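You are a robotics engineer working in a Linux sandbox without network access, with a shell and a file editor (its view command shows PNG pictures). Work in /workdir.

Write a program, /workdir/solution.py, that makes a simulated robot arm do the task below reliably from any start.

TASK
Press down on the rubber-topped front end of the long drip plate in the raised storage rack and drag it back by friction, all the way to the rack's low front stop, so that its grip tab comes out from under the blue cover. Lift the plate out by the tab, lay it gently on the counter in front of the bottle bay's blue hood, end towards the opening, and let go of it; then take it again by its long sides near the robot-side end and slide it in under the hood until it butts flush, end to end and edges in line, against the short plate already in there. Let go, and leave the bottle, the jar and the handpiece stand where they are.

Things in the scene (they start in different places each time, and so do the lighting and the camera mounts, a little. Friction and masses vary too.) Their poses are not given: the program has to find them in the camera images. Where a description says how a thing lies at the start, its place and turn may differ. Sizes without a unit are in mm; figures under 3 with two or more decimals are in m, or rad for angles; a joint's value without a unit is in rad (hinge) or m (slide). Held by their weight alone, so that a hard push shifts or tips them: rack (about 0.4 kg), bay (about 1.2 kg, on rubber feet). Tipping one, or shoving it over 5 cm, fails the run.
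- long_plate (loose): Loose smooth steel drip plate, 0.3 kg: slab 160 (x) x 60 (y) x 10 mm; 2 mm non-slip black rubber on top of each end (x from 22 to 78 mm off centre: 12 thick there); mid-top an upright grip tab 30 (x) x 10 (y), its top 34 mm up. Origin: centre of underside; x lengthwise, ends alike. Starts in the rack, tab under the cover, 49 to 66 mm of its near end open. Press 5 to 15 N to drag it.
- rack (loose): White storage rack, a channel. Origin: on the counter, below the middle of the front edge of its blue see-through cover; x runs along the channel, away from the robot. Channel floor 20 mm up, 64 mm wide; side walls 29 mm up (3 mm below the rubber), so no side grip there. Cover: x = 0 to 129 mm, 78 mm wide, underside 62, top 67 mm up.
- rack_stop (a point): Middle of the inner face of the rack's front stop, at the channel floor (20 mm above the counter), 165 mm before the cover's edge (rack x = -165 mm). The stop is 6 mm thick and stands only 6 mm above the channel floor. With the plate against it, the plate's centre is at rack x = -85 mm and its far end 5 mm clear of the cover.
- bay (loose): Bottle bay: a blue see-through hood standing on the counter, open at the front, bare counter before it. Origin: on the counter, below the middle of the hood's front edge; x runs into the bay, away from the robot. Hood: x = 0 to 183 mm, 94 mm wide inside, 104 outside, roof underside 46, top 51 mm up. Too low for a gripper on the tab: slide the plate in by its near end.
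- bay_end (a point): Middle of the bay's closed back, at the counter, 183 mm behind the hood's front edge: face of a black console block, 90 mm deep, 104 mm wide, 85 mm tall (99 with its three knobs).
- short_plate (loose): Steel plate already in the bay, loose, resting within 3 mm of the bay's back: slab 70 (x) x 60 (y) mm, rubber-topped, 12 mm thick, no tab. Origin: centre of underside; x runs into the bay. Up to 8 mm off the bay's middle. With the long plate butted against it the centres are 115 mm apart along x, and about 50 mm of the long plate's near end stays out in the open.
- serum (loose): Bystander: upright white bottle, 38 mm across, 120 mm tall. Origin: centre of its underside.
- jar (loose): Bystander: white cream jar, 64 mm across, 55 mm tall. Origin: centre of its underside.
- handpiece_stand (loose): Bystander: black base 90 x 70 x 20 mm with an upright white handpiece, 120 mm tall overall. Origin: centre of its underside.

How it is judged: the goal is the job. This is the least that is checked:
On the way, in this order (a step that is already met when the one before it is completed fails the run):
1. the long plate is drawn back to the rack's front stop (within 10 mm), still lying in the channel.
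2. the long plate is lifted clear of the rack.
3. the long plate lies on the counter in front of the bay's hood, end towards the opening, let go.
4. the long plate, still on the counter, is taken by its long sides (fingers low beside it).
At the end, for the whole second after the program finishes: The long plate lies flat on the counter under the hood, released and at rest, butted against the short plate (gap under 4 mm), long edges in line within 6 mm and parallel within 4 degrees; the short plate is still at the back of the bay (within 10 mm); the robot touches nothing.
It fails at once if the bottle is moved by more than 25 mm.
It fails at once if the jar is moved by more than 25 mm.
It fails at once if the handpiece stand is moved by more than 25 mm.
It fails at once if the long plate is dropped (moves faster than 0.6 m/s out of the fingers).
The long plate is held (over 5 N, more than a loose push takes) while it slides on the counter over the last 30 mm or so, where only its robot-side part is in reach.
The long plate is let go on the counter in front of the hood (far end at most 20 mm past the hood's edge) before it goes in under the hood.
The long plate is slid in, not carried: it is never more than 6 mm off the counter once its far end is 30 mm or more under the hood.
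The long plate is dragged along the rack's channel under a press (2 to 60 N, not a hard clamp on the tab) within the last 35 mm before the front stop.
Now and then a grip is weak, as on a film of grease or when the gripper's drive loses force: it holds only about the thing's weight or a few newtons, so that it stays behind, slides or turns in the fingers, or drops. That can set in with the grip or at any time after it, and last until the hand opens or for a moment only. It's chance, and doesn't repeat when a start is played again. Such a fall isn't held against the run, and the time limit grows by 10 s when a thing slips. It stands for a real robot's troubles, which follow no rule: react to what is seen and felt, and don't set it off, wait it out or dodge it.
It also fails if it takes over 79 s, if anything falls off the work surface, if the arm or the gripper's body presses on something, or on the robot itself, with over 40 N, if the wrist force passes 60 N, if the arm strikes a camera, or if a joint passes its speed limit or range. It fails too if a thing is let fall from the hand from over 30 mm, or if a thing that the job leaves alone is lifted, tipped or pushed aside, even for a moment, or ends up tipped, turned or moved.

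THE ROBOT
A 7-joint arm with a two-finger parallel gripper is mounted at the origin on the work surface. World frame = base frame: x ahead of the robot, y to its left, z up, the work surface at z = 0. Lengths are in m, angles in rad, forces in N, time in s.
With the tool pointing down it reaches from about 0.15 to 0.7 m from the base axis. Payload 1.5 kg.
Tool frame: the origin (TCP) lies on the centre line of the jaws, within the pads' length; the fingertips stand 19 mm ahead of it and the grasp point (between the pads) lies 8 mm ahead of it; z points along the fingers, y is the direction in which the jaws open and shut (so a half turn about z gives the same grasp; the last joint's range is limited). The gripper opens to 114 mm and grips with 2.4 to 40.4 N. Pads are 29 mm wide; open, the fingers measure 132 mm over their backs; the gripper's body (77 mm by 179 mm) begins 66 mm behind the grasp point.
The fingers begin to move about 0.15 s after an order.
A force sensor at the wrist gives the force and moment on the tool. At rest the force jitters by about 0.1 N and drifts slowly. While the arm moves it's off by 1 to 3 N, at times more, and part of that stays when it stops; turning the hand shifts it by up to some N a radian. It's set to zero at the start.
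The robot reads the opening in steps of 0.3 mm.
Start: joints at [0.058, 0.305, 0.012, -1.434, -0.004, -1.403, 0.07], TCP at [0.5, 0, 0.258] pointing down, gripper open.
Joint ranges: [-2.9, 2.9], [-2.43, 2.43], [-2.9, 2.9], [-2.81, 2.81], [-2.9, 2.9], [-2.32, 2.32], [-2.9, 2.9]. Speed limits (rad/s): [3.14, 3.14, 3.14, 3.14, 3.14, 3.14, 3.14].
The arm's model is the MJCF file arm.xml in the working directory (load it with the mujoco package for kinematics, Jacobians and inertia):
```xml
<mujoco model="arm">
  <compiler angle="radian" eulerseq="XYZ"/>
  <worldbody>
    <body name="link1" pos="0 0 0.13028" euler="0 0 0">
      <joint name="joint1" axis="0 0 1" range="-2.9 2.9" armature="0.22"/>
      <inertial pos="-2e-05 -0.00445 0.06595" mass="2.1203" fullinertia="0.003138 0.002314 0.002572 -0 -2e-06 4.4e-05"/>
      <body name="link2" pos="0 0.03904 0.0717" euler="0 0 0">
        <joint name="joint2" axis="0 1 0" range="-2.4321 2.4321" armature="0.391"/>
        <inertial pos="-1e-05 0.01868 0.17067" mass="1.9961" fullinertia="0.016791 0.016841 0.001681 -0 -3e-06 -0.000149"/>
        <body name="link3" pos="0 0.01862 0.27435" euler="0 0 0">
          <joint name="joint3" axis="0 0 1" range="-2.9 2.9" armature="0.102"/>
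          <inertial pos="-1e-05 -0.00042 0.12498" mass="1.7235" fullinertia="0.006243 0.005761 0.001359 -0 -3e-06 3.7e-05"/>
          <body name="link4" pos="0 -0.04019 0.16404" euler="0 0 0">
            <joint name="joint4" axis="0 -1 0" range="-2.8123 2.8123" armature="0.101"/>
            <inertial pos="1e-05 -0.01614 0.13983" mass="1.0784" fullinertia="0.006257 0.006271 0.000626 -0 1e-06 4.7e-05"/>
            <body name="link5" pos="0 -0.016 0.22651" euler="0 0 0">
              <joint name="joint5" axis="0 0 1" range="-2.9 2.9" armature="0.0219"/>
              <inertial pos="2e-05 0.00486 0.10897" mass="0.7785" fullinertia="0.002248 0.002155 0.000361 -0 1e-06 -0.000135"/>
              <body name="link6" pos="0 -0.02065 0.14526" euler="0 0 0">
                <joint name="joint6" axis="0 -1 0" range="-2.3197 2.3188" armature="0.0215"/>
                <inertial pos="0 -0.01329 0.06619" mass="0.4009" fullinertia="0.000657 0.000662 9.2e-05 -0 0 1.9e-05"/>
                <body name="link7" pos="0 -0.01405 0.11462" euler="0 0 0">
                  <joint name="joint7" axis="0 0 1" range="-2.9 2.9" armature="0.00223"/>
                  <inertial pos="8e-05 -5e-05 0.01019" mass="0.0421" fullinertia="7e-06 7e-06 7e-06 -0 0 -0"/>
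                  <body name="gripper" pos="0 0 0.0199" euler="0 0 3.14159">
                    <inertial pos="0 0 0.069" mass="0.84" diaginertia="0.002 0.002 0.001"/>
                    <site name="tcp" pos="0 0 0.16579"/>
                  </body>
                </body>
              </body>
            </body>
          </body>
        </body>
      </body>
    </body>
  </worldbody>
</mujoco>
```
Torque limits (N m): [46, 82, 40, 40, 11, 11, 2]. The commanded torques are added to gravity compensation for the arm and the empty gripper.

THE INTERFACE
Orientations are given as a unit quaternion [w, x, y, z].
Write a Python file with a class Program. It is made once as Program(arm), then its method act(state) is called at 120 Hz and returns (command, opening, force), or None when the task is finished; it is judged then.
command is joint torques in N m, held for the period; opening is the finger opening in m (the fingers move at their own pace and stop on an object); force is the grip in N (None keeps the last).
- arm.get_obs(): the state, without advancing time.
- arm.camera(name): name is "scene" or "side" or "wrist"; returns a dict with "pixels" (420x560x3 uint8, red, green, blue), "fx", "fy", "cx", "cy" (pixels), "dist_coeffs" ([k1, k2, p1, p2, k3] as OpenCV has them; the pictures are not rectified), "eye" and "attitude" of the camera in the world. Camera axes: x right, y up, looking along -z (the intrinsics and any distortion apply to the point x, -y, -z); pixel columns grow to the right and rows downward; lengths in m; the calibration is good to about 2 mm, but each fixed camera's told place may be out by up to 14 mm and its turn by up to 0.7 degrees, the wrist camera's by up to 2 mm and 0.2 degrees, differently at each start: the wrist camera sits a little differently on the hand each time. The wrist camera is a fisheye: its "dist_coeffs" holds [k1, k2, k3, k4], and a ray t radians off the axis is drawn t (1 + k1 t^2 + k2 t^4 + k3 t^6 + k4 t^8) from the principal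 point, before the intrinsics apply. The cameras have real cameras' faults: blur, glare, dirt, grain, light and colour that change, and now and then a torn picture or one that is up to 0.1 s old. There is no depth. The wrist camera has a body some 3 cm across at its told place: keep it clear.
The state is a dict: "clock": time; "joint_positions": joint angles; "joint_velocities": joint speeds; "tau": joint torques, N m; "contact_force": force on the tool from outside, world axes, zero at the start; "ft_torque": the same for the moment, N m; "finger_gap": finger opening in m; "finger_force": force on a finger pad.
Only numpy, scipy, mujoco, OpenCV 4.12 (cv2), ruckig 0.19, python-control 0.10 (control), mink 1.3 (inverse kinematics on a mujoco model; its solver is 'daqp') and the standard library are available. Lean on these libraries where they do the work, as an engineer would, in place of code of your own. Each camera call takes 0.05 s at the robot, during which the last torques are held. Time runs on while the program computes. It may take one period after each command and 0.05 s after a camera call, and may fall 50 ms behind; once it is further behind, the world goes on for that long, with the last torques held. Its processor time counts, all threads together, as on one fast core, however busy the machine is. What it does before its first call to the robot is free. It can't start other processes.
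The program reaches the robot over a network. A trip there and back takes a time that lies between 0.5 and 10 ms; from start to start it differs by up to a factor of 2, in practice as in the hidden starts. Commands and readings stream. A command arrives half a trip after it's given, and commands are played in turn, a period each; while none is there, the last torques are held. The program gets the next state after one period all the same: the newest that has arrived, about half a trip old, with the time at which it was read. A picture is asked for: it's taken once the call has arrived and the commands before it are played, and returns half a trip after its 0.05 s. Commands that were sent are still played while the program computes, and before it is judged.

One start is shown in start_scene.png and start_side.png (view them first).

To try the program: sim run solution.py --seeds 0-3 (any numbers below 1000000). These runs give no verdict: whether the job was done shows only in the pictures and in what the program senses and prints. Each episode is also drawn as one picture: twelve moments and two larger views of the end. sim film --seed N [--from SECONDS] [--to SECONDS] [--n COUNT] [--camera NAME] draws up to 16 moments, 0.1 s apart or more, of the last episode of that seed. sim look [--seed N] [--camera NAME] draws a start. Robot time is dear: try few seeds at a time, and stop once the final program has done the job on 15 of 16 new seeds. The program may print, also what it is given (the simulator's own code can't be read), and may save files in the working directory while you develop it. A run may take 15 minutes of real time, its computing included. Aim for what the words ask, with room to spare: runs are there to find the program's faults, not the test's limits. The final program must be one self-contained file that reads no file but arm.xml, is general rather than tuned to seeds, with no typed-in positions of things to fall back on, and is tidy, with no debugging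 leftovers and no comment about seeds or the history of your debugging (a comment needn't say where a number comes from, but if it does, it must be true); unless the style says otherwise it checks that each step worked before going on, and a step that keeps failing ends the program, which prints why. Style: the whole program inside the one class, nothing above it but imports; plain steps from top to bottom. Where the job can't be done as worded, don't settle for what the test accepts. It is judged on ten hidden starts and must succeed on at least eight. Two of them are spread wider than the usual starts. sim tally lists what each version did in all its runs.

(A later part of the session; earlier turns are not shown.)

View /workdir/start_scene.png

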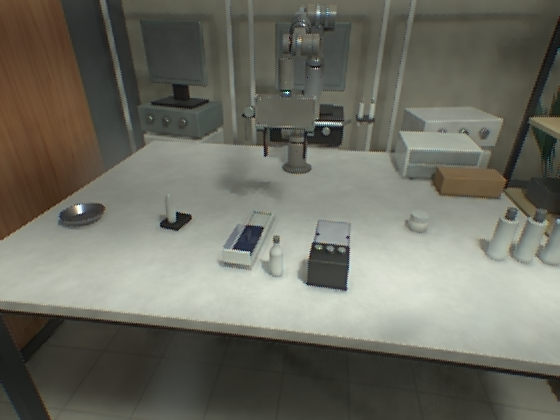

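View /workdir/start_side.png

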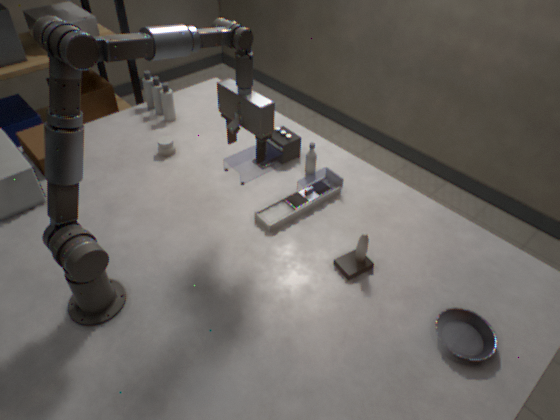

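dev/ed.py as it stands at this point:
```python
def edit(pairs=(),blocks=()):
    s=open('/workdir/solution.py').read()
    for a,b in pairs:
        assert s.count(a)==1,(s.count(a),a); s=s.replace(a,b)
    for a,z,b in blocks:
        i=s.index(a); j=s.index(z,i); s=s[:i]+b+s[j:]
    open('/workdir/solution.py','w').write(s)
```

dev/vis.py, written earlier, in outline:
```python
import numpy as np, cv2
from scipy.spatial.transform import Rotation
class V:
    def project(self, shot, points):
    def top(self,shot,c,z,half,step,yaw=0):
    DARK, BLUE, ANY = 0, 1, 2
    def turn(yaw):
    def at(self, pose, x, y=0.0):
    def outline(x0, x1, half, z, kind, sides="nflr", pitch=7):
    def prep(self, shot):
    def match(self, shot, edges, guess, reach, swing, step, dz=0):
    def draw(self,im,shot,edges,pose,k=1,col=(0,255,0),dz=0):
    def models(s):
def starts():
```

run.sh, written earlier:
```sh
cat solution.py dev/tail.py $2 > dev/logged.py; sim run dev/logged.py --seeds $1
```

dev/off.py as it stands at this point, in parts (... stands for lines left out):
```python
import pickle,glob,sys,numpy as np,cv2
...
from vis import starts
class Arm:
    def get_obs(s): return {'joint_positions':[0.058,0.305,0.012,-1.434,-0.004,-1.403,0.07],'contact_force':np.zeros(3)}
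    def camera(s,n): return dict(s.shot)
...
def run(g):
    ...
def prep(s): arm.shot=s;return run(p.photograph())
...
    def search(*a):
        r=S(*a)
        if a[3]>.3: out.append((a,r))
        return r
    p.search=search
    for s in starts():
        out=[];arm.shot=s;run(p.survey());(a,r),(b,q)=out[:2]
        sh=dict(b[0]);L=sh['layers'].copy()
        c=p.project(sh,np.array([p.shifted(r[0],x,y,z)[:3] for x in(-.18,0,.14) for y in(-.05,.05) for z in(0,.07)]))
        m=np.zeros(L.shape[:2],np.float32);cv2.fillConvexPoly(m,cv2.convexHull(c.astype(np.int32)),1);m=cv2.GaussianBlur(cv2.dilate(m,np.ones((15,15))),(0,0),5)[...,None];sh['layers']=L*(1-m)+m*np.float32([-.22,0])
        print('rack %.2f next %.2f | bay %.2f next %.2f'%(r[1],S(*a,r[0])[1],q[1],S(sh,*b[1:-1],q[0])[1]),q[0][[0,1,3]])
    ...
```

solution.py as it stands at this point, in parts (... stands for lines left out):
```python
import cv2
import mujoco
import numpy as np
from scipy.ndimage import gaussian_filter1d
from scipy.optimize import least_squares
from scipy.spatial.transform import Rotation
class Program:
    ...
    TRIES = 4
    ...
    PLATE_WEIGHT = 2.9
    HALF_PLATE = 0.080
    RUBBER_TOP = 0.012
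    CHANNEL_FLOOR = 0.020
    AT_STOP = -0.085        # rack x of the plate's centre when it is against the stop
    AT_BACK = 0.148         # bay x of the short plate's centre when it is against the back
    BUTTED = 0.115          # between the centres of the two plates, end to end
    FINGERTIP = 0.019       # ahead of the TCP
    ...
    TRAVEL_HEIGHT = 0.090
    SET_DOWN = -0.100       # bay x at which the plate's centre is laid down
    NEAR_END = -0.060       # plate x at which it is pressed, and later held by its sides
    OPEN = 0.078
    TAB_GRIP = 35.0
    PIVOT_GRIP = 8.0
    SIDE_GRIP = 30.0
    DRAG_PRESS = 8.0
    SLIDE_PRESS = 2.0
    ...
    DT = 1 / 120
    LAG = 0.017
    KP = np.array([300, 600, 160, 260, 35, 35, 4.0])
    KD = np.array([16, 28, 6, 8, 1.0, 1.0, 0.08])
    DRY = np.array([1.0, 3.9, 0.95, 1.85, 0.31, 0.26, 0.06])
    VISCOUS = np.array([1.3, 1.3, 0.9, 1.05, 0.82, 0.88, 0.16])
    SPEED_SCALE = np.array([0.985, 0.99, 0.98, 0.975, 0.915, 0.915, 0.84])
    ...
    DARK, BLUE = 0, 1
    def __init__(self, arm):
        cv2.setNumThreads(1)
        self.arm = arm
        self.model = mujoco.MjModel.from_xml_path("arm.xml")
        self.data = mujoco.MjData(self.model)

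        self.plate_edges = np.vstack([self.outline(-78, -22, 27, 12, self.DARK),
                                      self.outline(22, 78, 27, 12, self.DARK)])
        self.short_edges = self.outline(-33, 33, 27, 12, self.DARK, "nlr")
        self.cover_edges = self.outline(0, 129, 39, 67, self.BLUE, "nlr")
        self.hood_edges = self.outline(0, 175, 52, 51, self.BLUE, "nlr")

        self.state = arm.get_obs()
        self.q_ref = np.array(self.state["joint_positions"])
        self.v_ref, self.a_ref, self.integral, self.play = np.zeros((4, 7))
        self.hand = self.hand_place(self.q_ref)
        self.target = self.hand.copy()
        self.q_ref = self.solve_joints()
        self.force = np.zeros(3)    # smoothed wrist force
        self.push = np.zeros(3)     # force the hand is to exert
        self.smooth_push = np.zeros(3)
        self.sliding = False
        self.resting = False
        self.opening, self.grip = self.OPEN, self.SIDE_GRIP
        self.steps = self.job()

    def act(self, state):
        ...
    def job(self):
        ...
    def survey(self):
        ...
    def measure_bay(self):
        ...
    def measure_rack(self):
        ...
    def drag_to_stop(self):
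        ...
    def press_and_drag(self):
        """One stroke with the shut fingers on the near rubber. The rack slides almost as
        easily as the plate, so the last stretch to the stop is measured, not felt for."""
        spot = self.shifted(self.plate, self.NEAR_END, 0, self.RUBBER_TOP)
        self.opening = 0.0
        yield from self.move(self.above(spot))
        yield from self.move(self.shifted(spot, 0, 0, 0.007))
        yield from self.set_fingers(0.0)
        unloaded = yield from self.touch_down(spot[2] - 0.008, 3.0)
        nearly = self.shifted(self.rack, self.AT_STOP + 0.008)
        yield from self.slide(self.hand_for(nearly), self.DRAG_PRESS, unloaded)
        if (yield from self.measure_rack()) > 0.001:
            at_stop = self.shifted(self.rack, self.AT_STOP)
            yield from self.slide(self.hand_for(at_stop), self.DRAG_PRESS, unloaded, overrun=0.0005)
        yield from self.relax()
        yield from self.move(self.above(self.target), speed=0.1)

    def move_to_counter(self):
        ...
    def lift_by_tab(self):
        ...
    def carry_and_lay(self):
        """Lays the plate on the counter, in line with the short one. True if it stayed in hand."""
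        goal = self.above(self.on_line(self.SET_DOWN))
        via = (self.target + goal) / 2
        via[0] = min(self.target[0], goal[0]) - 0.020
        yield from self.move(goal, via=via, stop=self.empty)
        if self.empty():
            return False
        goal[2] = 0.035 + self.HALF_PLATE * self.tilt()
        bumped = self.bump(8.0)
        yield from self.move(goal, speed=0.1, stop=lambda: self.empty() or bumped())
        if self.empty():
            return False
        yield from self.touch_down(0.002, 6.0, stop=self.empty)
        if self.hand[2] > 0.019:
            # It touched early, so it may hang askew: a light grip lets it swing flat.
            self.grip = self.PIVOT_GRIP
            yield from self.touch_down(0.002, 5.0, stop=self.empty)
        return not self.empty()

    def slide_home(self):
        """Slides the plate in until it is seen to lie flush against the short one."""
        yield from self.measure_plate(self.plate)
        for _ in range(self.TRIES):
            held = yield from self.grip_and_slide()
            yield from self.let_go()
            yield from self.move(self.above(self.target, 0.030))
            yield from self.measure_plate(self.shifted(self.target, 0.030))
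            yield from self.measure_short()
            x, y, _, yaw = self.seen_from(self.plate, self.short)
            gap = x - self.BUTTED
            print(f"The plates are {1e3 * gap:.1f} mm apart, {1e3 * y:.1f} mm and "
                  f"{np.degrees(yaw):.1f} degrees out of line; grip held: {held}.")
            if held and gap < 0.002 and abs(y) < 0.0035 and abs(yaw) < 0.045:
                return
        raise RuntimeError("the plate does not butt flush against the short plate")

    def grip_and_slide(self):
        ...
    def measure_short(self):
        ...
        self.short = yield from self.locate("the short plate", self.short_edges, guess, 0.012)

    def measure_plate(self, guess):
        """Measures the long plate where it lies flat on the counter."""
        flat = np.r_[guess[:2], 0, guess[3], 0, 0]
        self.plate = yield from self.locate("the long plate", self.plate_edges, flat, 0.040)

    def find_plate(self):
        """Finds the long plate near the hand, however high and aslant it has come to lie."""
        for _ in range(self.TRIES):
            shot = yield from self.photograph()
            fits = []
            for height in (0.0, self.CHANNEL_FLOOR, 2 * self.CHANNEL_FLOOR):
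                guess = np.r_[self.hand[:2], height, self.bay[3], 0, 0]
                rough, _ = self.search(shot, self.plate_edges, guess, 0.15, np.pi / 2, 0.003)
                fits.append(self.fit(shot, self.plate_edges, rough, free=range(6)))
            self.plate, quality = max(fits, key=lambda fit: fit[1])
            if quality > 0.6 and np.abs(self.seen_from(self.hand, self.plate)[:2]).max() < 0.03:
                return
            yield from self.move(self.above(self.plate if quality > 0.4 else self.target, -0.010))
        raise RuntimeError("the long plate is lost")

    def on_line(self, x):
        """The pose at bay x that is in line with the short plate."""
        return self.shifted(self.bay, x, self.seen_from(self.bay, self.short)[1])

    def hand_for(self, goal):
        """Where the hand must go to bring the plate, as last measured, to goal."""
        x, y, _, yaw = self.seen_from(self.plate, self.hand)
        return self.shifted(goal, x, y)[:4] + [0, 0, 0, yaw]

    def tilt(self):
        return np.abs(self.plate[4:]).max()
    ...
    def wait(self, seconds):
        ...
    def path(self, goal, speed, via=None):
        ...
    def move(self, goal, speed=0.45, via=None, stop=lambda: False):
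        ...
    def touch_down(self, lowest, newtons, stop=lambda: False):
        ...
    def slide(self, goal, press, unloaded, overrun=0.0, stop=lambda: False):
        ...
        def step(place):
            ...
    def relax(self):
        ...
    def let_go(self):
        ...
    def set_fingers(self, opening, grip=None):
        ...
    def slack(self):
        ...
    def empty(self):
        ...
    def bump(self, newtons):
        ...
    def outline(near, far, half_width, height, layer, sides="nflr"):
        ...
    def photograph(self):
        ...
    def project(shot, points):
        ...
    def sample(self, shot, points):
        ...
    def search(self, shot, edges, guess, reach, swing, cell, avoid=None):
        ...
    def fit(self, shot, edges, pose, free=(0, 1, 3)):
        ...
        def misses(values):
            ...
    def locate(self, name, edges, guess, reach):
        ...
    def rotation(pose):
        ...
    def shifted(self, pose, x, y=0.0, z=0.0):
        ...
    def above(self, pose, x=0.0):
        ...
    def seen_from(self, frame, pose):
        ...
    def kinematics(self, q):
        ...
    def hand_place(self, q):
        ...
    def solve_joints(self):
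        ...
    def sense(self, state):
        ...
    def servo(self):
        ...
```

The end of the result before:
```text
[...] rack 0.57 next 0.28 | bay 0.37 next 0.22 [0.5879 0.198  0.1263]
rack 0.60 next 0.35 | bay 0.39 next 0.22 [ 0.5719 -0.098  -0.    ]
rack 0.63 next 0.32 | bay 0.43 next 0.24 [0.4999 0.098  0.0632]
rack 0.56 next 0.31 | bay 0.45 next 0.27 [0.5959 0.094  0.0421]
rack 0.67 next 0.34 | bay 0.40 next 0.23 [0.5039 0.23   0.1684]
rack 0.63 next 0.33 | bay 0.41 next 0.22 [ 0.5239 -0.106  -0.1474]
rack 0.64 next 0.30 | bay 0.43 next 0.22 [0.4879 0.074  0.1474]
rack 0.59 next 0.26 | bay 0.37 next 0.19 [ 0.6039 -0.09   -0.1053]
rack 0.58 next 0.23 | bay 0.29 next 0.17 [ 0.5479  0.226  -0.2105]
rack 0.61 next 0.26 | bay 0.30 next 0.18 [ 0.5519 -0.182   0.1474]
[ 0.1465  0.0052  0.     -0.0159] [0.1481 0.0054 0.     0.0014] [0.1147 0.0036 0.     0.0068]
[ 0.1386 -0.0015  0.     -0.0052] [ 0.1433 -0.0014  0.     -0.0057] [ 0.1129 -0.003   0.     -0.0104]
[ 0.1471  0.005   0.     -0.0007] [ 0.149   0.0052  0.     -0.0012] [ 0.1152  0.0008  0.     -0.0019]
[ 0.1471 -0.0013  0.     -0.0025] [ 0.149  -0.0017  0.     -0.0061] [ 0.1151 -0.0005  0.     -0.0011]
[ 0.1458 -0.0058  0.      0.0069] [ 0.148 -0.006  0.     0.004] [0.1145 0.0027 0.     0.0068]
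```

```bash
cd /workdir; PYTHONPATH=dev python - <<'EOF'
from ed import edit
edit([("            gap = x - self.BUTTED\n","            depth = self.seen_from(self.bay, self.plate)[0]\n            gap = max(x, self.AT_BACK - 0.002 - depth) - self.BUTTED\n")])
EOF
sed -i 's/,q\[0\]\[\[0,1,3\]\])$/,q[0][[0,1,3]],S(sh,*b[1:-1],q[0])[0][[0,1,3]])/' dev/off.py; python dev/off.py | head -17; rm data/r_*
sh dev/run.sh 14-19; python dev/show.py
```

View /workdir/pics/p.png

```text
rack 0.67 next 0.32 | bay 0.34 next 0.24 [ 0.5399  0.282  -0.0421] [ 0.5599  0.346  -0.5474]
rack 0.46 next 0.26 | bay 0.39 next 0.24 [ 0.5399 -0.274   0.1474] [ 0.5639 -0.334   0.6316]
rack 0.61 next 0.27 | bay 0.37 next 0.22 [ 0.4639 -0.222  -0.1053] [ 0.4679 -0.29    0.3789]
rack 0.68 next 0.39 | bay 0.38 next 0.28 [ 0.5639  0.138  -0.0842] [ 0.5759  0.198  -0.3368]
rack 0.57 next 0.28 | bay 0.41 next 0.23 [ 0.6239  0.078  -0.1684] [0.6479 0.01   0.1263]
rack 0.61 next 0.30 | bay 0.42 next 0.23 [0.5359 0.078  0.1053] [ 0.5319  0.138  -0.1684]
rack 0.52 next 0.23 | bay 0.30 next 0.18 [ 0.5639 -0.27   -0.0211] [ 0.5719 -0.334   0.4211]
rack 0.57 next 0.28 | bay 0.37 next 0.22 [0.5879 0.198  0.1263] [ 0.5959  0.262  -0.3579]
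rack 0.60 next 0.35 | bay 0.39 next 0.22 [ 0.5719 -0.098  -0.    ] [ 0.6079 -0.186   0.6737]
rack 0.63 next 0.32 | bay 0.43 next 0.24 [0.4999 0.098  0.0632] [ 0.5039  0.162  -0.2105]
rack 0.56 next 0.31 | bay 0.45 next 0.27 [0.5959 0.094  0.0421] [ 0.6039  0.158  -0.2526]
rack 0.67 next 0.34 | bay 0.40 next 0.23 [0.5039 0.23   0.1684] [0.5239 0.17   0.4632]
rack 0.63 next 0.33 | bay 0.41 next 0.22 [ 0.5239 -0.106  -0.1474] [ 0.5279 -0.17    0.2105]
rack 0.64 next 0.30 | bay 0.43 next 0.22 [0.4879 0.074  0.1474] [ 0.4999  0.138  -0.2526]
rack 0.59 next 0.26 | bay 0.37 next 0.19 [ 0.6039 -0.09   -0.1053] [ 0.9679 -0.202  -0.3368]
rack 0.58 next 0.23 | bay 0.29 next 0.17 [ 0.5479  0.226  -0.2105] [ 0.5719  0.29   -0.6947]
rack 0.61 next 0.26 | bay 0.30 next 0.18 [ 0.5519 -0.182   0.1474] [ 0.5799 -0.254   0.6947]
seed 14: ran (39.51 s, 0.88 s of it while the program computed)
  peaks (forces smoothed over 0.04 s; joint_speed as a share of its limit): {'wrist_N': 8.66, 'joint_speed': 0.21}
  printed:
    data/r_188764252.pkl
    survey [ 0.566 -0.105  0.133] 0.6
    survey [0.534 0.079 0.105] 0.42
    survey [ 0.563 -0.106  0.133] 0.6
    survey [0.535 0.078 0.105] 0.42
    The plate is 108.9 mm from the rack's stop.
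    The plate is 0.7 mm from the rack's stop.
    The plates are -2.1 mm apart, 1.4 mm and 0.1 degrees out of line; grip held: True.
seed 15: ran (41.7 s, 0.85 s of it while the program computed)
  peaks (forces smoothed over 0.04 s; joint_speed as a share of its limit): {'wrist_N': 9.03, 'joint_speed': 0.29}
  printed:
    data/r_188764298.pkl
    survey [ 0.654  0.087 -0.178] 0.52
    survey [ 0.566 -0.273 -0.   ] 0.3
    survey [ 0.651  0.09  -0.178] 0.51
    survey [ 0.563 -0.27  -0.021] 0.31
    The plate is 115.9 mm from the rack's stop.
    The plate is 0.4 mm from the rack's stop.
    The plates are 0.2 mm apart, 0.4 mm and -0.2 degrees out of line; grip held: True.
seed 16: ran (40.99 s, 0.91 s of it while the program computed)
  peaks (forces smoothed over 0.04 s; joint_speed as a share of its limit): {'wrist_N': 8.89, 'joint_speed': 0.22}
  printed:
    data/r_188764270.pkl
    survey [ 0.662 -0.157 -0.044] 0.56
    survey [0.586 0.199 0.105] 0.37
    survey [ 0.659 -0.158 -0.044] 0.57
    survey [0.587 0.198 0.126] 0.38
    The plate is 113.0 mm from the rack's stop.
    The plate is 0.7 mm from the rack's stop.
    The plates are 0.4 mm apart, 0.8 mm and 0.0 degrees out of line; grip held: True.
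seed 17: ran (40.31 s, 0.91 s of it while the program computed)
  peaks (forces smoothed over 0.04 s; joint_speed as a share of its limit): {'wrist_N': 8.78, 'joint_speed': 0.26}
  printed:
    data/r_188764259.pkl
    survey [ 0.646  0.187 -0.044] 0.61
    survey [ 0.57  -0.101  0.021] 0.39
    survey [0.647 0.186 0.   ] 0.61
    survey [ 0.571 -0.098  0.021] 0.39
    The plate is 99.4 mm from the rack's stop.
    The plate is -0.1 mm from the rack's stop.
    The plates are 0.2 mm apart, 0.5 mm and 0.0 degrees out of line; grip held: True.
seed 18: ran (39.65 s, 0.84 s of it while the program computed)
  peaks (forces smoothed over 0.04 s; joint_speed as a share of its limit): {'wrist_N': 8.83, 'joint_speed': 0.22}
  printed:
    data/r_188797493.pkl
    survey [ 0.57  -0.133 -0.178] 0.62
    survey [0.498 0.099 0.042] 0.43
    survey [ 0.571 -0.134 -0.178] 0.62
    survey [0.499 0.098 0.063] 0.43
    The plate is 101.4 mm from the rack's stop.
    The plate is -0.0 mm from the rack's stop.
    The plates are 0.1 mm apart, 0.2 mm and 0.4 degrees out of line; grip held: True.
seed 19: ran (40.58 s, 0.83 s of it while the program computed)
  peaks (forces smoothed over 0.04 s; joint_speed as a share of its limit): {'wrist_N': 8.73, 'joint_speed': 0.17}
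  printed:
    data/r_188798359.pkl
    survey [ 0.598 -0.113 -0.178] 0.57
    survey [0.594 0.095 0.021] 0.45
    survey [ 0.599 -0.114 -0.178] 0.57
    survey [0.595 0.094 0.042] 0.45
    The plate is 114.9 mm from the rack's stop.
    The plate is 0.6 mm from the rack's stop.
    The plates are -0.2 mm apart, 1.1 mm and -0.1 degrees out of line; grip held: True.
seed 14 drawn, picture: /workdir/pics/film_16_14.png
seed 15 drawn, picture: /workdir/pics/film_16_15.png
seed 16 drawn, picture: /workdir/pics/film_16_16.png
seed 17 drawn, picture: /workdir/pics/film_16_17.png
seed 18 drawn, picture: /workdir/pics/film_16_18.png
seed 19 drawn, picture: /workdir/pics/film_16_19.png
6 run
2 2.6 75 [0.5937 0.1001 0.     0.0136 0.     0.    ] 1.0
3 2.8 75 [0.5937 0.1    0.     0.0139 0.     0.    ] 1.0
4 3.0 31 [0.7406 0.1056 0.     0.0104 0.     0.    ] 1.0
5 3.2 31 [0.7406 0.1056 0.     0.0131 0.     0.    ] 1.0
6 4.9 55 [ 0.5912 -0.1126  0.     -0.1771  0.      0.    ] 1.0
7 5.1 55 [ 0.5913 -0.1126  0.     -0.1777  0.      0.    ] 1.0
8 5.2 72 [ 0.6209 -0.117   0.02   -0.179   0.      0.    ] 1.0
9 5.4 72 [ 0.6209 -0.117   0.02   -0.1787  0.      0.    ] 1.0
10 10.6 55 [ 0.5785 -0.1101  0.     -0.1906  0.      0.    ] 0.62
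11 10.8 55 [ 0.5783 -0.111   0.     -0.1651  0.      0.    ] 0.67
12 11.0 55 [ 0.5786 -0.1105  0.     -0.1812  0.      0.    ] 0.65
13 11.1 72 [ 0.5157 -0.0992  0.02   -0.1727  0.      0.    ] 0.93
14 11.3 72 [ 0.5157 -0.0992  0.02   -0.1727  0.      0.    ] 0.93
15 15.2 55 [ 0.577  -0.1098  0.     -0.182   0.      0.    ] 1.0
16 15.4 55 [ 0.5771 -0.1099  0.     -0.1808  0.      0.    ] 1.0
17 15.6 72 [ 0.494  -0.0948  0.02   -0.1804  0.      0.    ] 0.99
18 15.8 72 [ 0.494  -0.0948  0.02   -0.1808  0.      0.    ] 0.99
19 26.3 72 [ 0.4933  0.1041 -0.0005  0.0122  0.002   0.0035] 1.0
19 26.3 72 [ 0.4995  0.1052  0.0147  0.0123  0.0225 -0.0149] 0.72
19 26.3 72 [ 0.4942  0.1107 -0.0008  0.0046 -0.0644 -0.3674] 0.67
20 26.6 72 [0.4936 0.104  0.     0.0123 0.     0.    ] 1.0
21 26.8 72 [0.4935 0.104  0.     0.0126 0.     0.    ] 1.0
22 30.2 72 [ 0.4936  0.1045  0.     -0.0022  0.      0.    ] 0.96
23 30.4 72 [ 0.4936  0.1046  0.     -0.0028  0.      0.    ] 0.97
24 33.1 72 [0.5713 0.1032 0.     0.0079 0.     0.    ] 0.94
25 33.3 72 [0.5713 0.1032 0.     0.0084 0.     0.    ] 0.96
26 38.5 72 [0.6272 0.1039 0.     0.0057 0.     0.    ] 1.0
27 38.7 72 [0.6273 0.1039 0.     0.0051 0.     0.    ] 1.0
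28 38.9 31 [0.742  0.1056 0.     0.004  0.     0.    ] 1.0
29 39.1 31 [0.742  0.1057 0.     0.0032 0.     0.    ] 1.0
```

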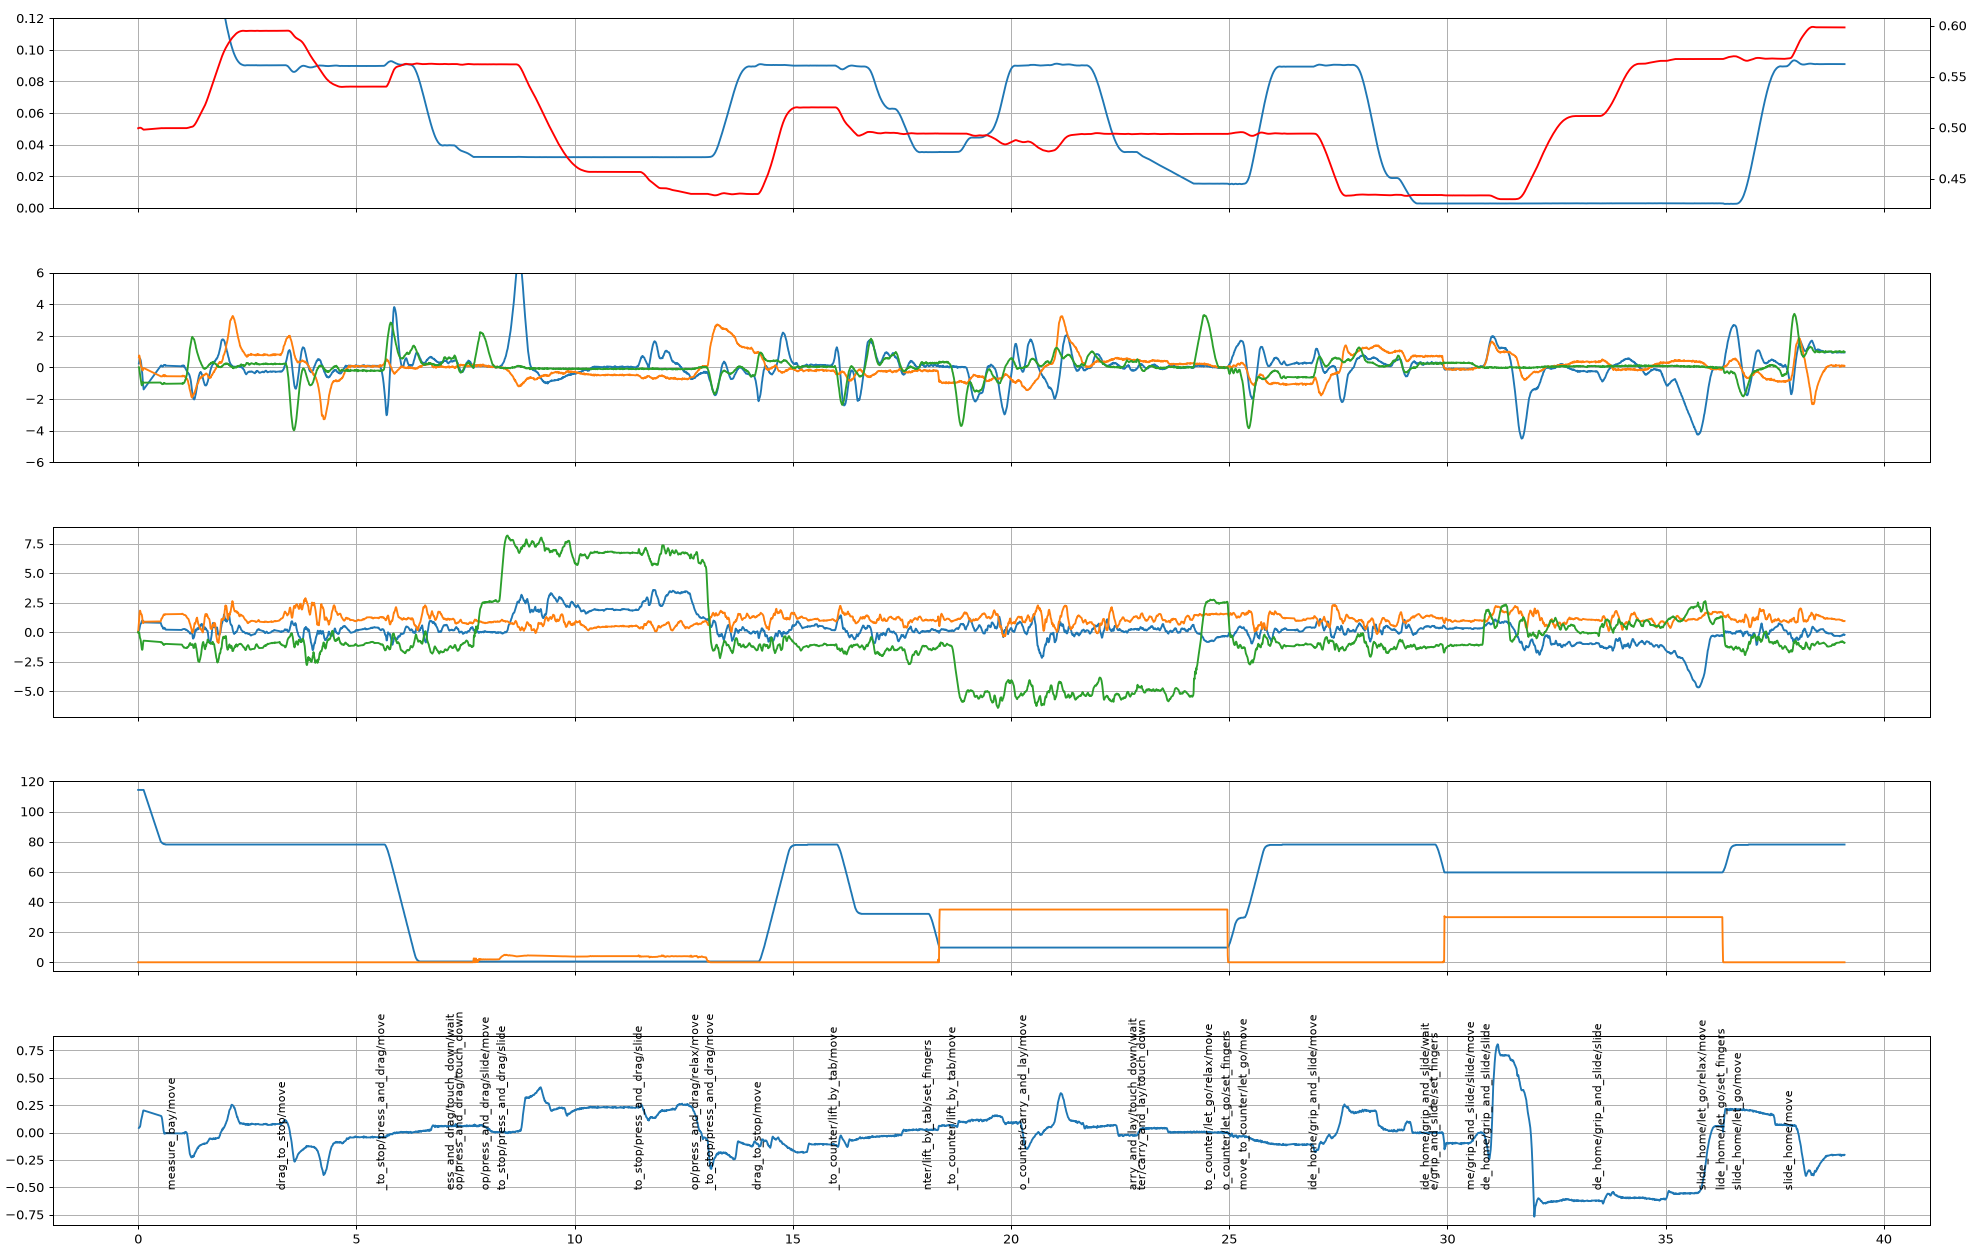

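```bash
cd /workdir; cat > dev/sum.py <<'EOF'
import pickle,glob,sys,numpy as np
np.set_printoptions(precision=1,suppress=True,linewidth=200)
for f in sorted(glob.glob('data/r_*'))[-int(sys.argv[1]):]:
    log,shots,fits=pickle.load(open(f,'rb'))
    r=[x for x in fits if abs(x[1][0,2]-.067)<1e-6]
    d=[l for l in log if l[4].endswith('press_and_drag/slide')];u=np.mean([l[3] for l in log if l[4].endswith('press_and_drag/touch_down/wait')],0)
    F=np.array([l[3]-u for l in d]);print(f,'rack dx',np.array([1e3*(x[3][0]-r[0][3][0]) for x in r]),'minq %.2f'%min(x[4] for x in fits if not x[5]),'press',np.percentile(F[:,2],[0,50,100]))
    print('    fx',F[:len(F)//20*20,0].reshape(-1,20).mean(1))
EOF
python dev/sum.py 6; sim film --seed 19 --from 7.5 --to 13 --n 12 --camera wrist
```

View /workdir/pics/film_16_15.png

```text
data/r_188764252.pkl rack dx [ 0.   0.  -0.9 -0.6 -2.  -2.2] minq 0.62 press [4.2 8.1 9.7]
    fx [0.3 0.2 1.8 3.4 2.9 2.7 2.5 2.2 2.4 2.4 2.2 2.3 2.5 2.7 2.7 2.3 2.8 2.7 2.9]
data/r_188764259.pkl rack dx [  0.    0.  -11.5 -11.5 -13.2 -13.1] minq 0.60 press [ 3.9  8.2 10. ]
    fx [-0.2  0.1  1.6  2.7  2.5  2.5  1.9  1.3  1.8  1.5  1.5  1.8  2.3  2.2  1.9  2.   3.   2.9  2.8]
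data/r_188764270.pkl rack dx [ 0.  -0.  -0.5 -0.5 -2.5 -2.6] minq 0.62 press [4.2 8.1 9.9]
    fx [-0.3 -0.1  1.2  2.7  2.5  2.8  2.8  2.5  2.   1.8  2.2  2.   1.6  1.7  1.8  1.7  1.8  2.1  2.2  2.6]
data/r_188764298.pkl rack dx [ 0.   0.1 -0.3 -0.2 -2.1 -2.1] minq 0.67 press [ 3.5  8.2 10. ]
    fx [0.1 0.2 1.2 1.9 2.4 3.  2.6 1.5 1.6 1.7 2.  1.8 1.6 1.8 2.2 1.7 1.8 2.2 2.2 2.5]
data/r_188797493.pkl rack dx [ 0.   0.  -1.3 -1.3 -2.6 -2.6] minq 0.62 press [4.2 8.2 9.5]
    fx [0.  0.6 2.1 3.2 3.1 2.7 2.8 2.3 2.6 2.2 2.6 2.4 2.6 2.7 2.3 2.5 2.6 3.1 3.2]
data/r_188798359.pkl rack dx [  0.    0.1 -12.7 -12.9 -12.6 -14.3 -14.2] minq 0.62 press [3.9 8.2 9.6]
    fx [-0.4 -0.1  1.4  2.5  1.9  1.5  1.2  2.7  2.5  2.1  2.   1.7  1.4  1.5  2.   2.4  2.7  2.3  3.1  3. ]
picture: /workdir/pics/part_0_19.png
```

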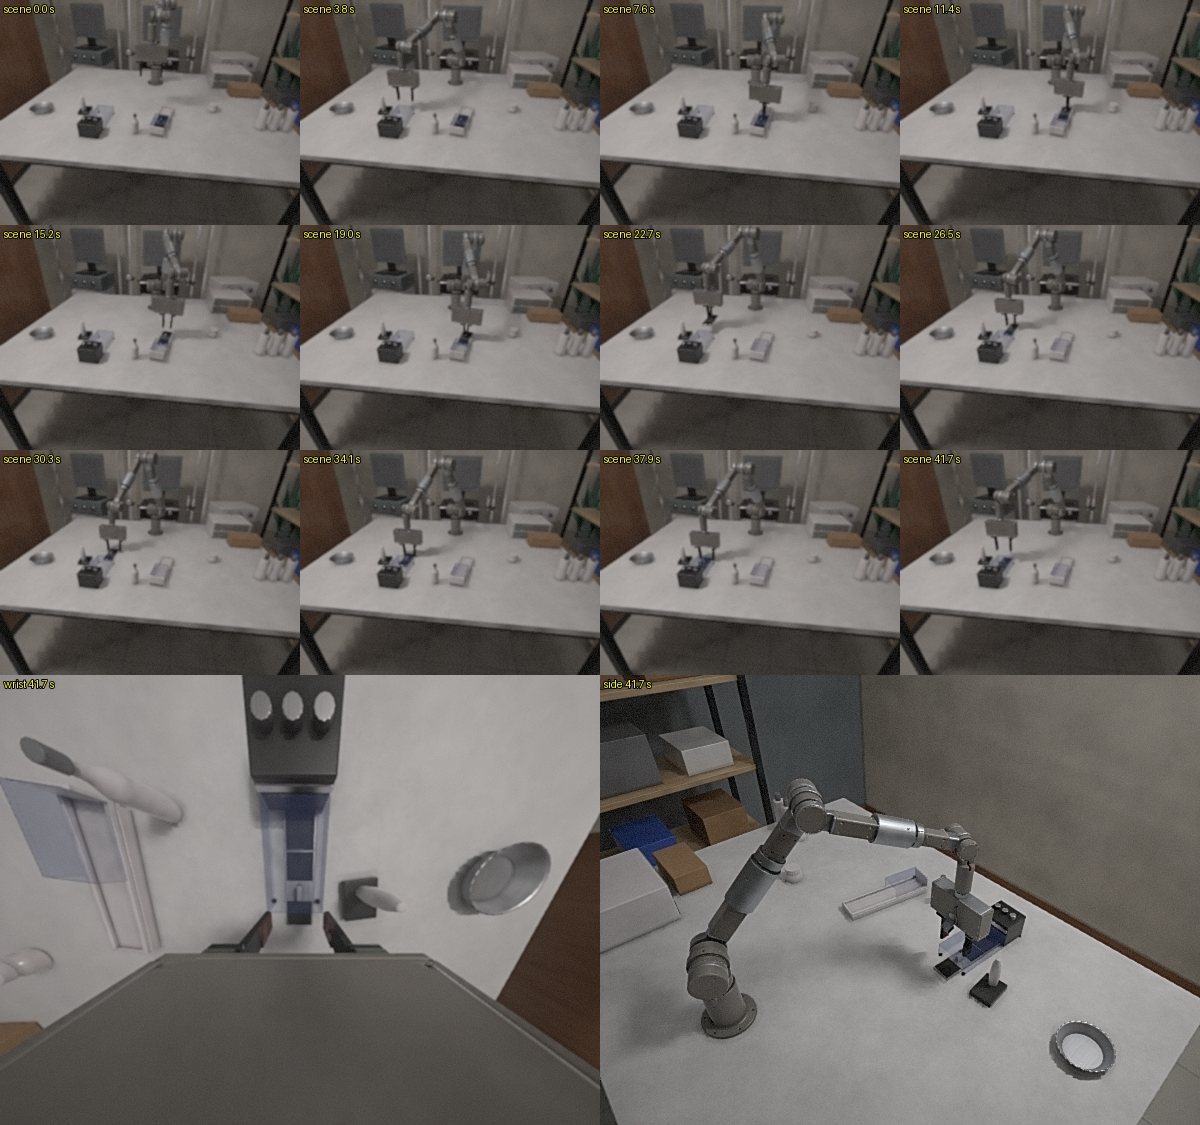

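View /workdir/pics/part_0_19.png

```bash
cd /workdir; python - <<'EOF'
import pickle,glob,numpy as np,matplotlib.pyplot as plt
fig,a=plt.subplots(6,2,figsize=(16,14))
for k,f in enumerate(sorted(glob.glob('data/r_*'))):
    log,shots,fits=pickle.load(open(f,'rb'))
    d=[l for l in log if l[4].endswith('press_and_drag/slide')];u=np.mean([l[3] for l in log if l[4].endswith('press_and_drag/touch_down/wait')],0)
    y=d[0][2][3];R=np.array([[np.cos(y),-np.sin(y),0],[np.sin(y),np.cos(y),0],[0,0,1]])
    a[k,0].plot(np.array([l[0]['contact_force']-u for l in d])@R);a[k,0].grid();a[k,0].set_title(f);a[k,1].plot(np.diff([l[2][:3] for l in d],axis=0)@R*120);a[k,1].grid()
plt.tight_layout();plt.savefig('pics/p.png',dpi=80)
EOF
```

View /workdir/pics/p.png

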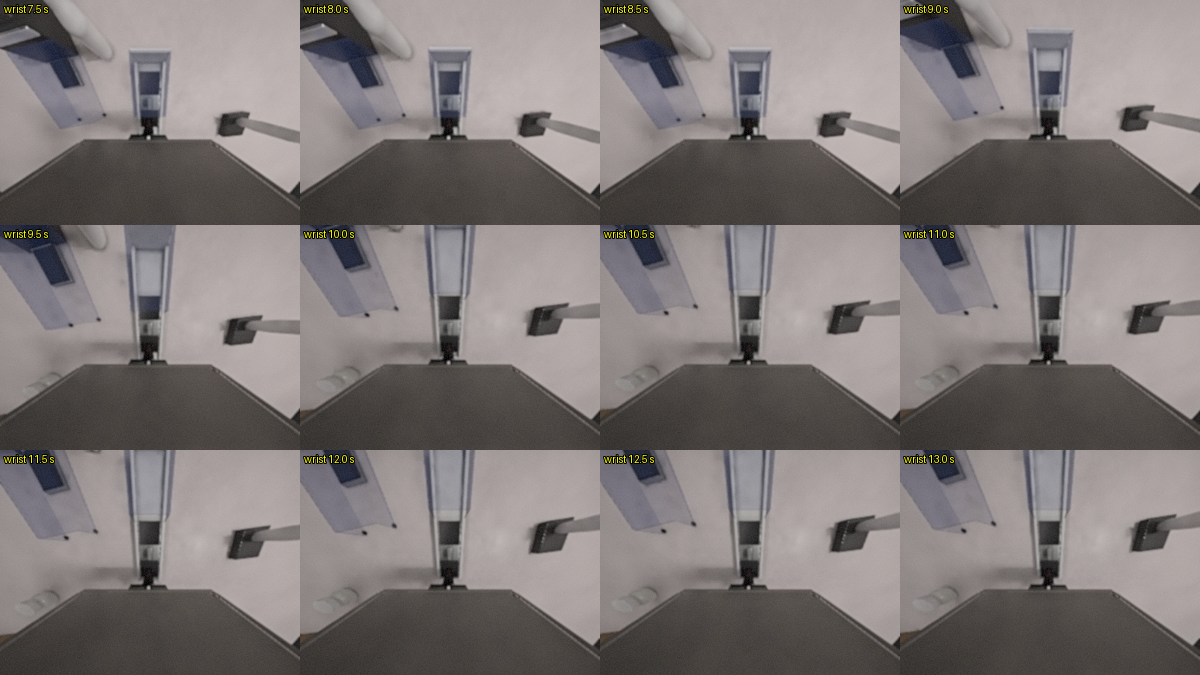

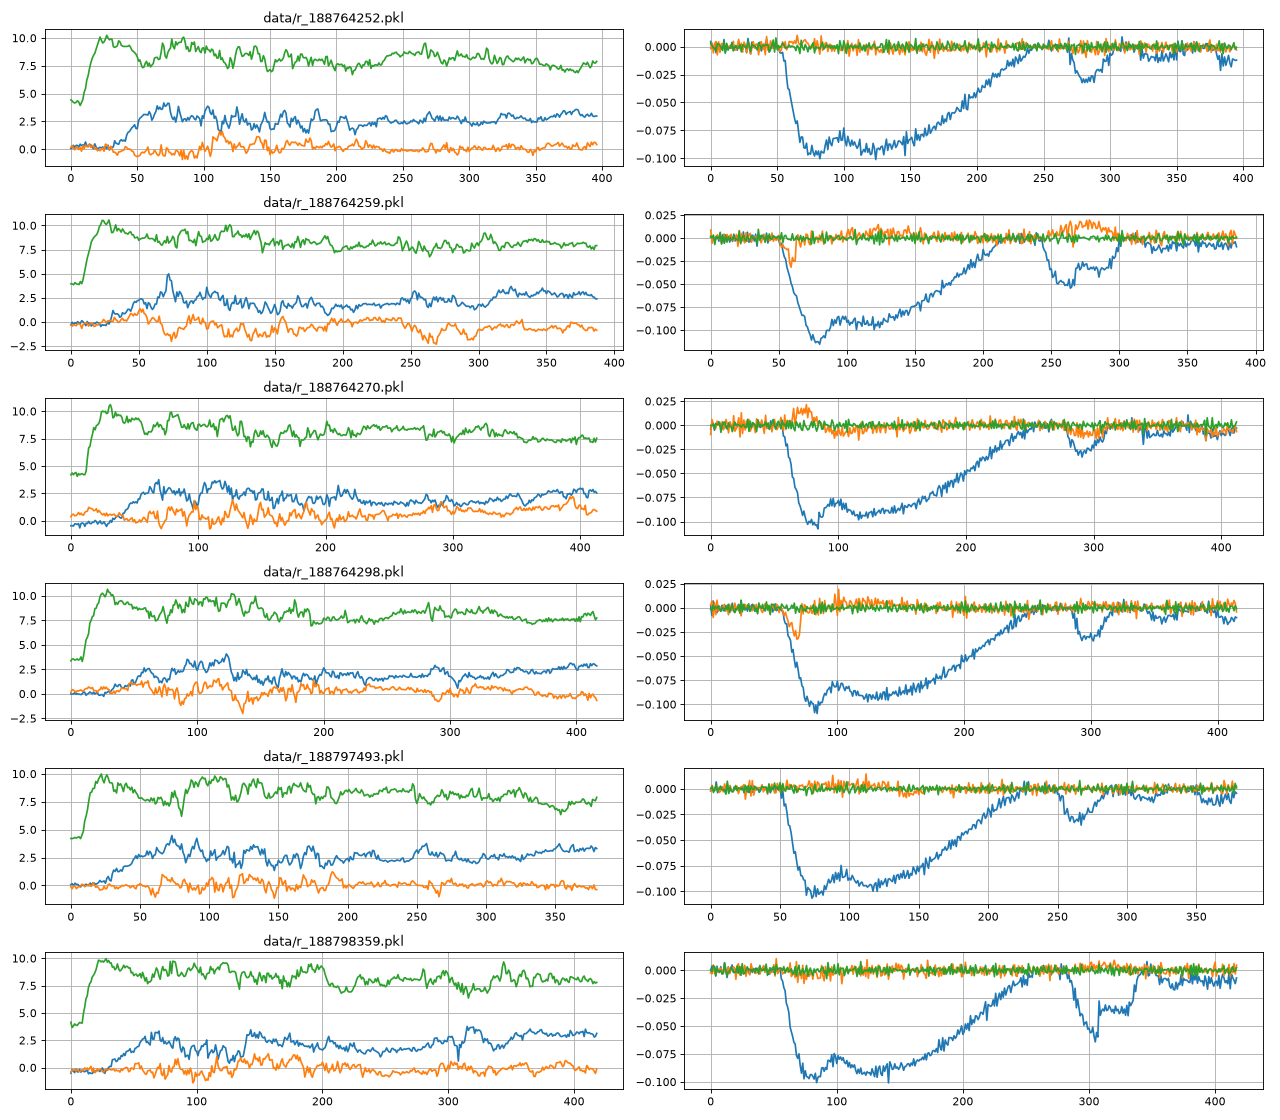

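```bash
cd /workdir; cat > dev/b.py <<'EOF'
from off import *
from vis import norm
w=[]
for f in sorted(glob.glob('data/r_*')):
    log,shots,fits=pickle.load(open(f,'rb'))
    i,e,p0,q,_,_=[x for x in fits if abs(x[1][0,2]-.067)<1e-6][2]
    s=prep(shots[i]);im=cv2.resize(norm(s['pixels']),None,fx=2,fy=2);b=cv2.resize(cv2.cvtColor(np.clip(100+s['layers'][...,1]*100,0,255).astype('u1'),8),None,fx=2,fy=2)
    for u in p.project(s,e[:,:3]@p.rotation(q).T+q[:3]): cv2.circle(im,tuple(np.rint(u*2+.5).astype(int)),2,(0,255,0),-1)
    w.append(np.vstack([im[:400,400:720],b[:400,400:720]]))
cv2.imwrite('pics/w.png',np.hstack(w))
EOF
python dev/b.py
```

View /workdir/pics/w.png

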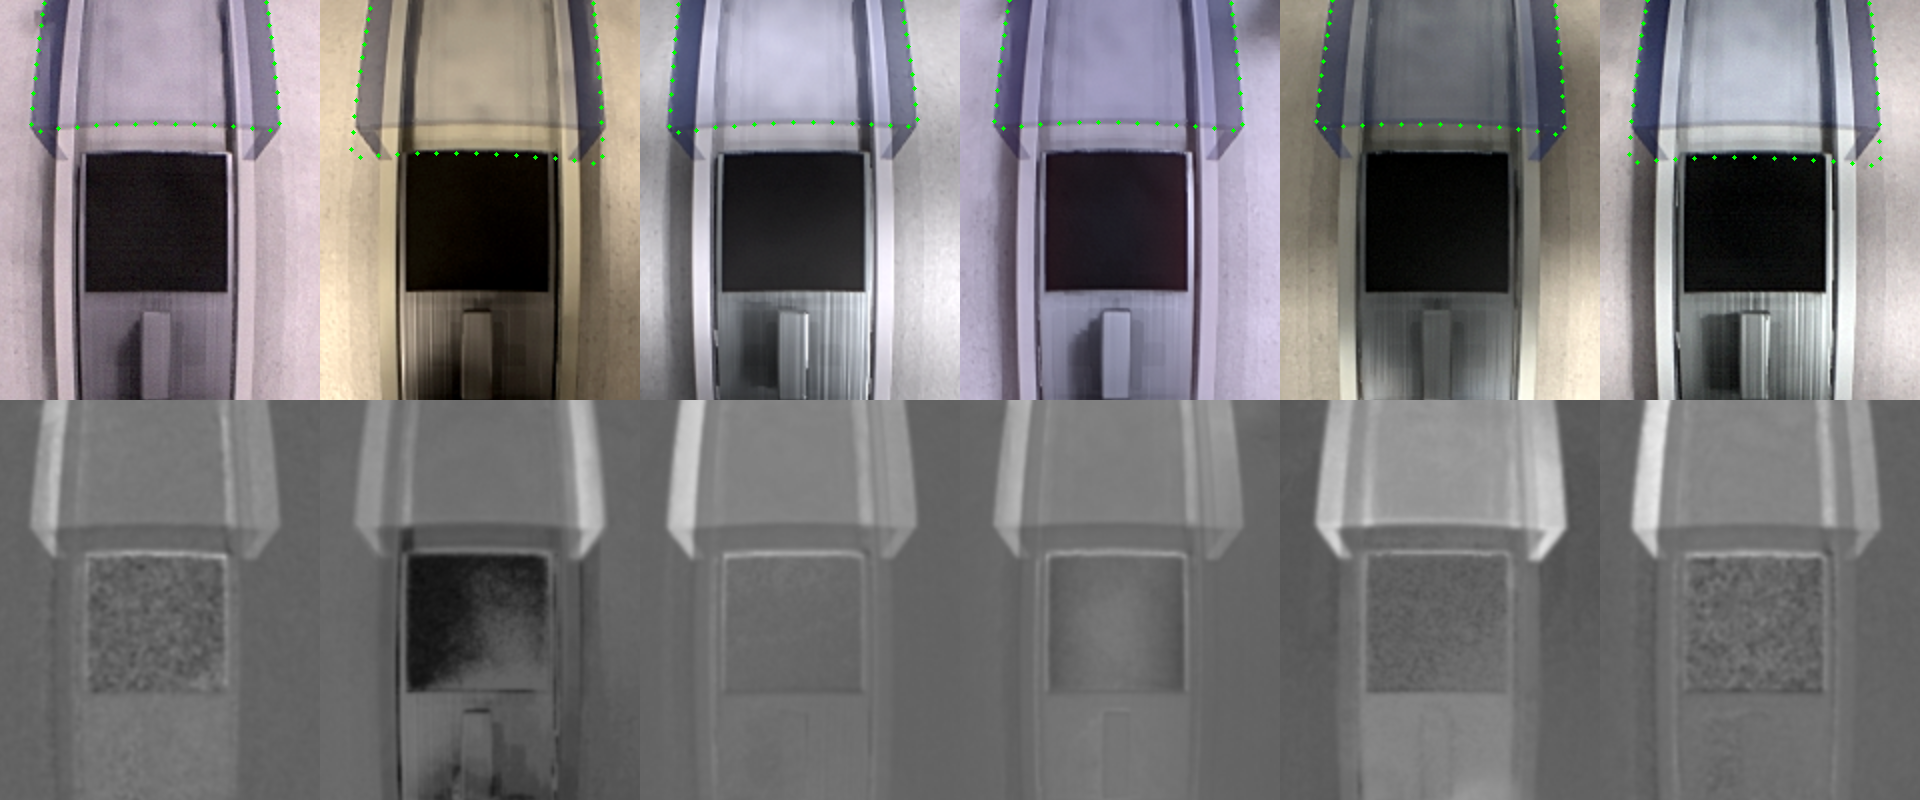

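```bash
cd /workdir; PYTHONPATH=dev python - <<'EOF'
from ed import edit
edit([('67, self.BLUE, "nlr")','67, self.BLUE)'),
("""        if (yield from self.measure_rack()) > 0.001:
            at_stop = self.shifted(self.rack, self.AT_STOP)
            yield from self.slide(self.hand_for(at_stop), self.DRAG_PRESS, unloaded, overrun=0.0005)
""","""        self.plate = yield from self.locate("the long plate", self.plate_edges, nearly, 0.060)
        at_stop = self.shifted(self.rack, self.AT_STOP + 0.001)
        yield from self.slide(self.hand_for(at_stop), self.DRAG_PRESS, unloaded, overrun=0.001)
"""),("self.AT_STOP + 0.008)","self.AT_STOP + 0.008, 0, self.CHANNEL_FLOOR)"),
("touch_down(0.002, 6.0","touch_down(-0.008, 6.0"),("touch_down(0.002, 5.0","touch_down(-0.008, 5.0"),
],[("    def find_plate","    def on_line",'''    def find_plate(self):
        """Finds the long plate, however high and aslant it lies, and ends up above it."""
        for reach in (0.15, 0.15, 0.45, 0.15, 0.15):
            shot = yield from self.photograph()
            fits = []
            for height in (0.0, self.CHANNEL_FLOOR, 2 * self.CHANNEL_FLOOR):
                guess = np.r_[self.hand[:2], height, self.bay[3], 0, 0]
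                rough, _ = self.search(shot, self.plate_edges, guess, reach, np.pi / 2, 0.003)
                better, _ = self.fit(shot, self.plate_edges, rough, free=range(6))
                fits.append(self.fit(shot, self.plate_edges, better, free=range(6)))
            fits = [(pose, quality) for pose, quality in fits
                    if quality > 0.5 and -0.008 < pose[2] < 0.056 and np.abs(pose[4:]).max() < 0.8]
            if not fits:
                continue
            self.plate, quality = max(fits, key=lambda fit: fit[1])
            if quality > 0.75 and np.abs(self.seen_from(self.hand, self.plate)[:2]).max() < 0.03:
                return
            yield from self.move(self.above(self.plate, -0.020))
        raise RuntimeError("the long plate is lost, or does not lie tab up")

''')])
EOF
cat > dev/b.py <<'EOF'
from off import *
for f in sorted(glob.glob('data/r_*')):
    log,shots,fits=pickle.load(open(f,'rb'))
    r=[x for x in fits if abs(x[1][0,2]-.067)<1e-6];o=[]
    for i,e,p0,q,_,_ in (r[0],r[-1]):
        s=prep(shots[i]);a,ql=p.fit(s,p.cover_edges,p.search(s,p.cover_edges,r[0][3],.03,.2,.002)[0]);o+=[p.seen_from(q,a),round(ql,2)]
    print(*o)
EOF
python dev/b.py
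cat > dev/inject.py <<'EOF'

Logged = Program
class Program(Logged):
    done=False
    def carry_and_lay(s):
        if s.done: return (yield from super().carry_and_lay())
        s.done=True; side=np.sign(s.bay[1]-s.rack[1])
        k=int(np.argmin([abs(s.rack[1]-y) for y in(-.252,.228,-.232,.112)])); print('case',k)
        g=[s.shifted(s.rack,-.1,side*.018),s.shifted(s.rack,-.1,side*.056),s.shifted(s.rack,-.13,side*.2)+[0,0,0,.7,0,0],s.shifted(s.bay,-.06,-side*.01)][k]
        yield from s.move(s.above(g)); yield from s.touch_down(0,5.)
        s.grip=3.
        if k in(1,3): yield from s.move(s.target-[0,0,.004 if k==1 else .02,0],speed=.02,stop=s.bump(12))
        return False
EOF
sh dev/run.sh 20-23 dev/inject.py | grep -v survey
```

```text
[-0.     -0.      0.      0.0003] 1.0 [ 0.0004 -0.      0.      0.0004] 0.97
[ 0.0004 -0.      0.      0.0009] 1.0 [ 0.0004  0.      0.     -0.0002] 1.0
[ 0.0005  0.      0.     -0.0004] 1.0 [ 0.0009 -0.      0.      0.    ] 0.97
[ 0.0004 -0.      0.     -0.    ] 1.0 [ 0.0006  0.      0.     -0.0001] 1.0
[ 0.0005 -0.      0.     -0.    ] 1.0 [ 0.0004  0.      0.     -0.0004] 1.0
[ 0.     -0.      0.      0.0001] 1.0 [ 0.0005  0.      0.     -0.0004] 1.0
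seed 20: ran (50.61 s, 1.04 s of it while the program computed)
  peaks (forces smoothed over 0.04 s; joint_speed as a share of its limit): {'wrist_N': 8.91, 'joint_speed': 0.31}
  printed:
    data/r_214737729.pkl
    The plate is 106.5 mm from the rack's stop.
    The plate is -0.5 mm from the rack's stop.
    case 0
    The plate slipped on its way to the bay; taking it again.
    The plates are 0.3 mm apart, 0.5 mm and -0.1 degrees out of line; grip held: True.
seed 21: ran (51.23 s, 1.12 s of it while the program computed)
  peaks (forces smoothed over 0.04 s; joint_speed as a share of its limit): {'wrist_N': 8.71, 'joint_speed': 0.27}
  printed:
    data/r_214737724.pkl
    The plate is 110.2 mm from the rack's stop.
    The plate is -0.2 mm from the rack's stop.
    case 1
    The plate slipped on its way to the bay; taking it again.
    The plates are 0.1 mm apart, 0.1 mm and 0.1 degrees out of line; grip held: True.
seed 22: ran (53.1 s, 1.12 s of it while the program computed)
  peaks (forces smoothed over 0.04 s; joint_speed as a share of its limit): {'wrist_N': 8.71, 'joint_speed': 0.4}
  printed:
    data/r_214737736.pkl
    The plate is 108.7 mm from the rack's stop.
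    The plate is 0.6 mm from the rack's stop.
    case 2
    The plate slipped on its way to the bay; taking it again.
    The plates are -2.2 mm apart, 1.8 mm and 0.1 degrees out of line; grip held: True.
seed 23: ran (52.8 s, 1.12 s of it while the program computed)
  peaks (forces smoothed over 0.04 s; joint_speed as a share of its limit): {'wrist_N': 8.75, 'joint_speed': 0.17}
  printed:
    data/r_214737744.pkl
    The plate is 107.0 mm from the rack's stop.
    The plate is -1.0 mm from the rack's stop.
    case 3
    The plate slipped on its way to the bay; taking it again.
    The plates are -1.9 mm apart, -1.0 mm and 0.0 degrees out of line; grip held: True.
seed 20 drawn, picture: /workdir/pics/film_20_20.png
seed 21 drawn, picture: /workdir/pics/film_20_21.png
seed 22 drawn, picture: /workdir/pics/film_20_22.png
seed 23 drawn, picture: /workdir/pics/film_20_23.png
4 run
```

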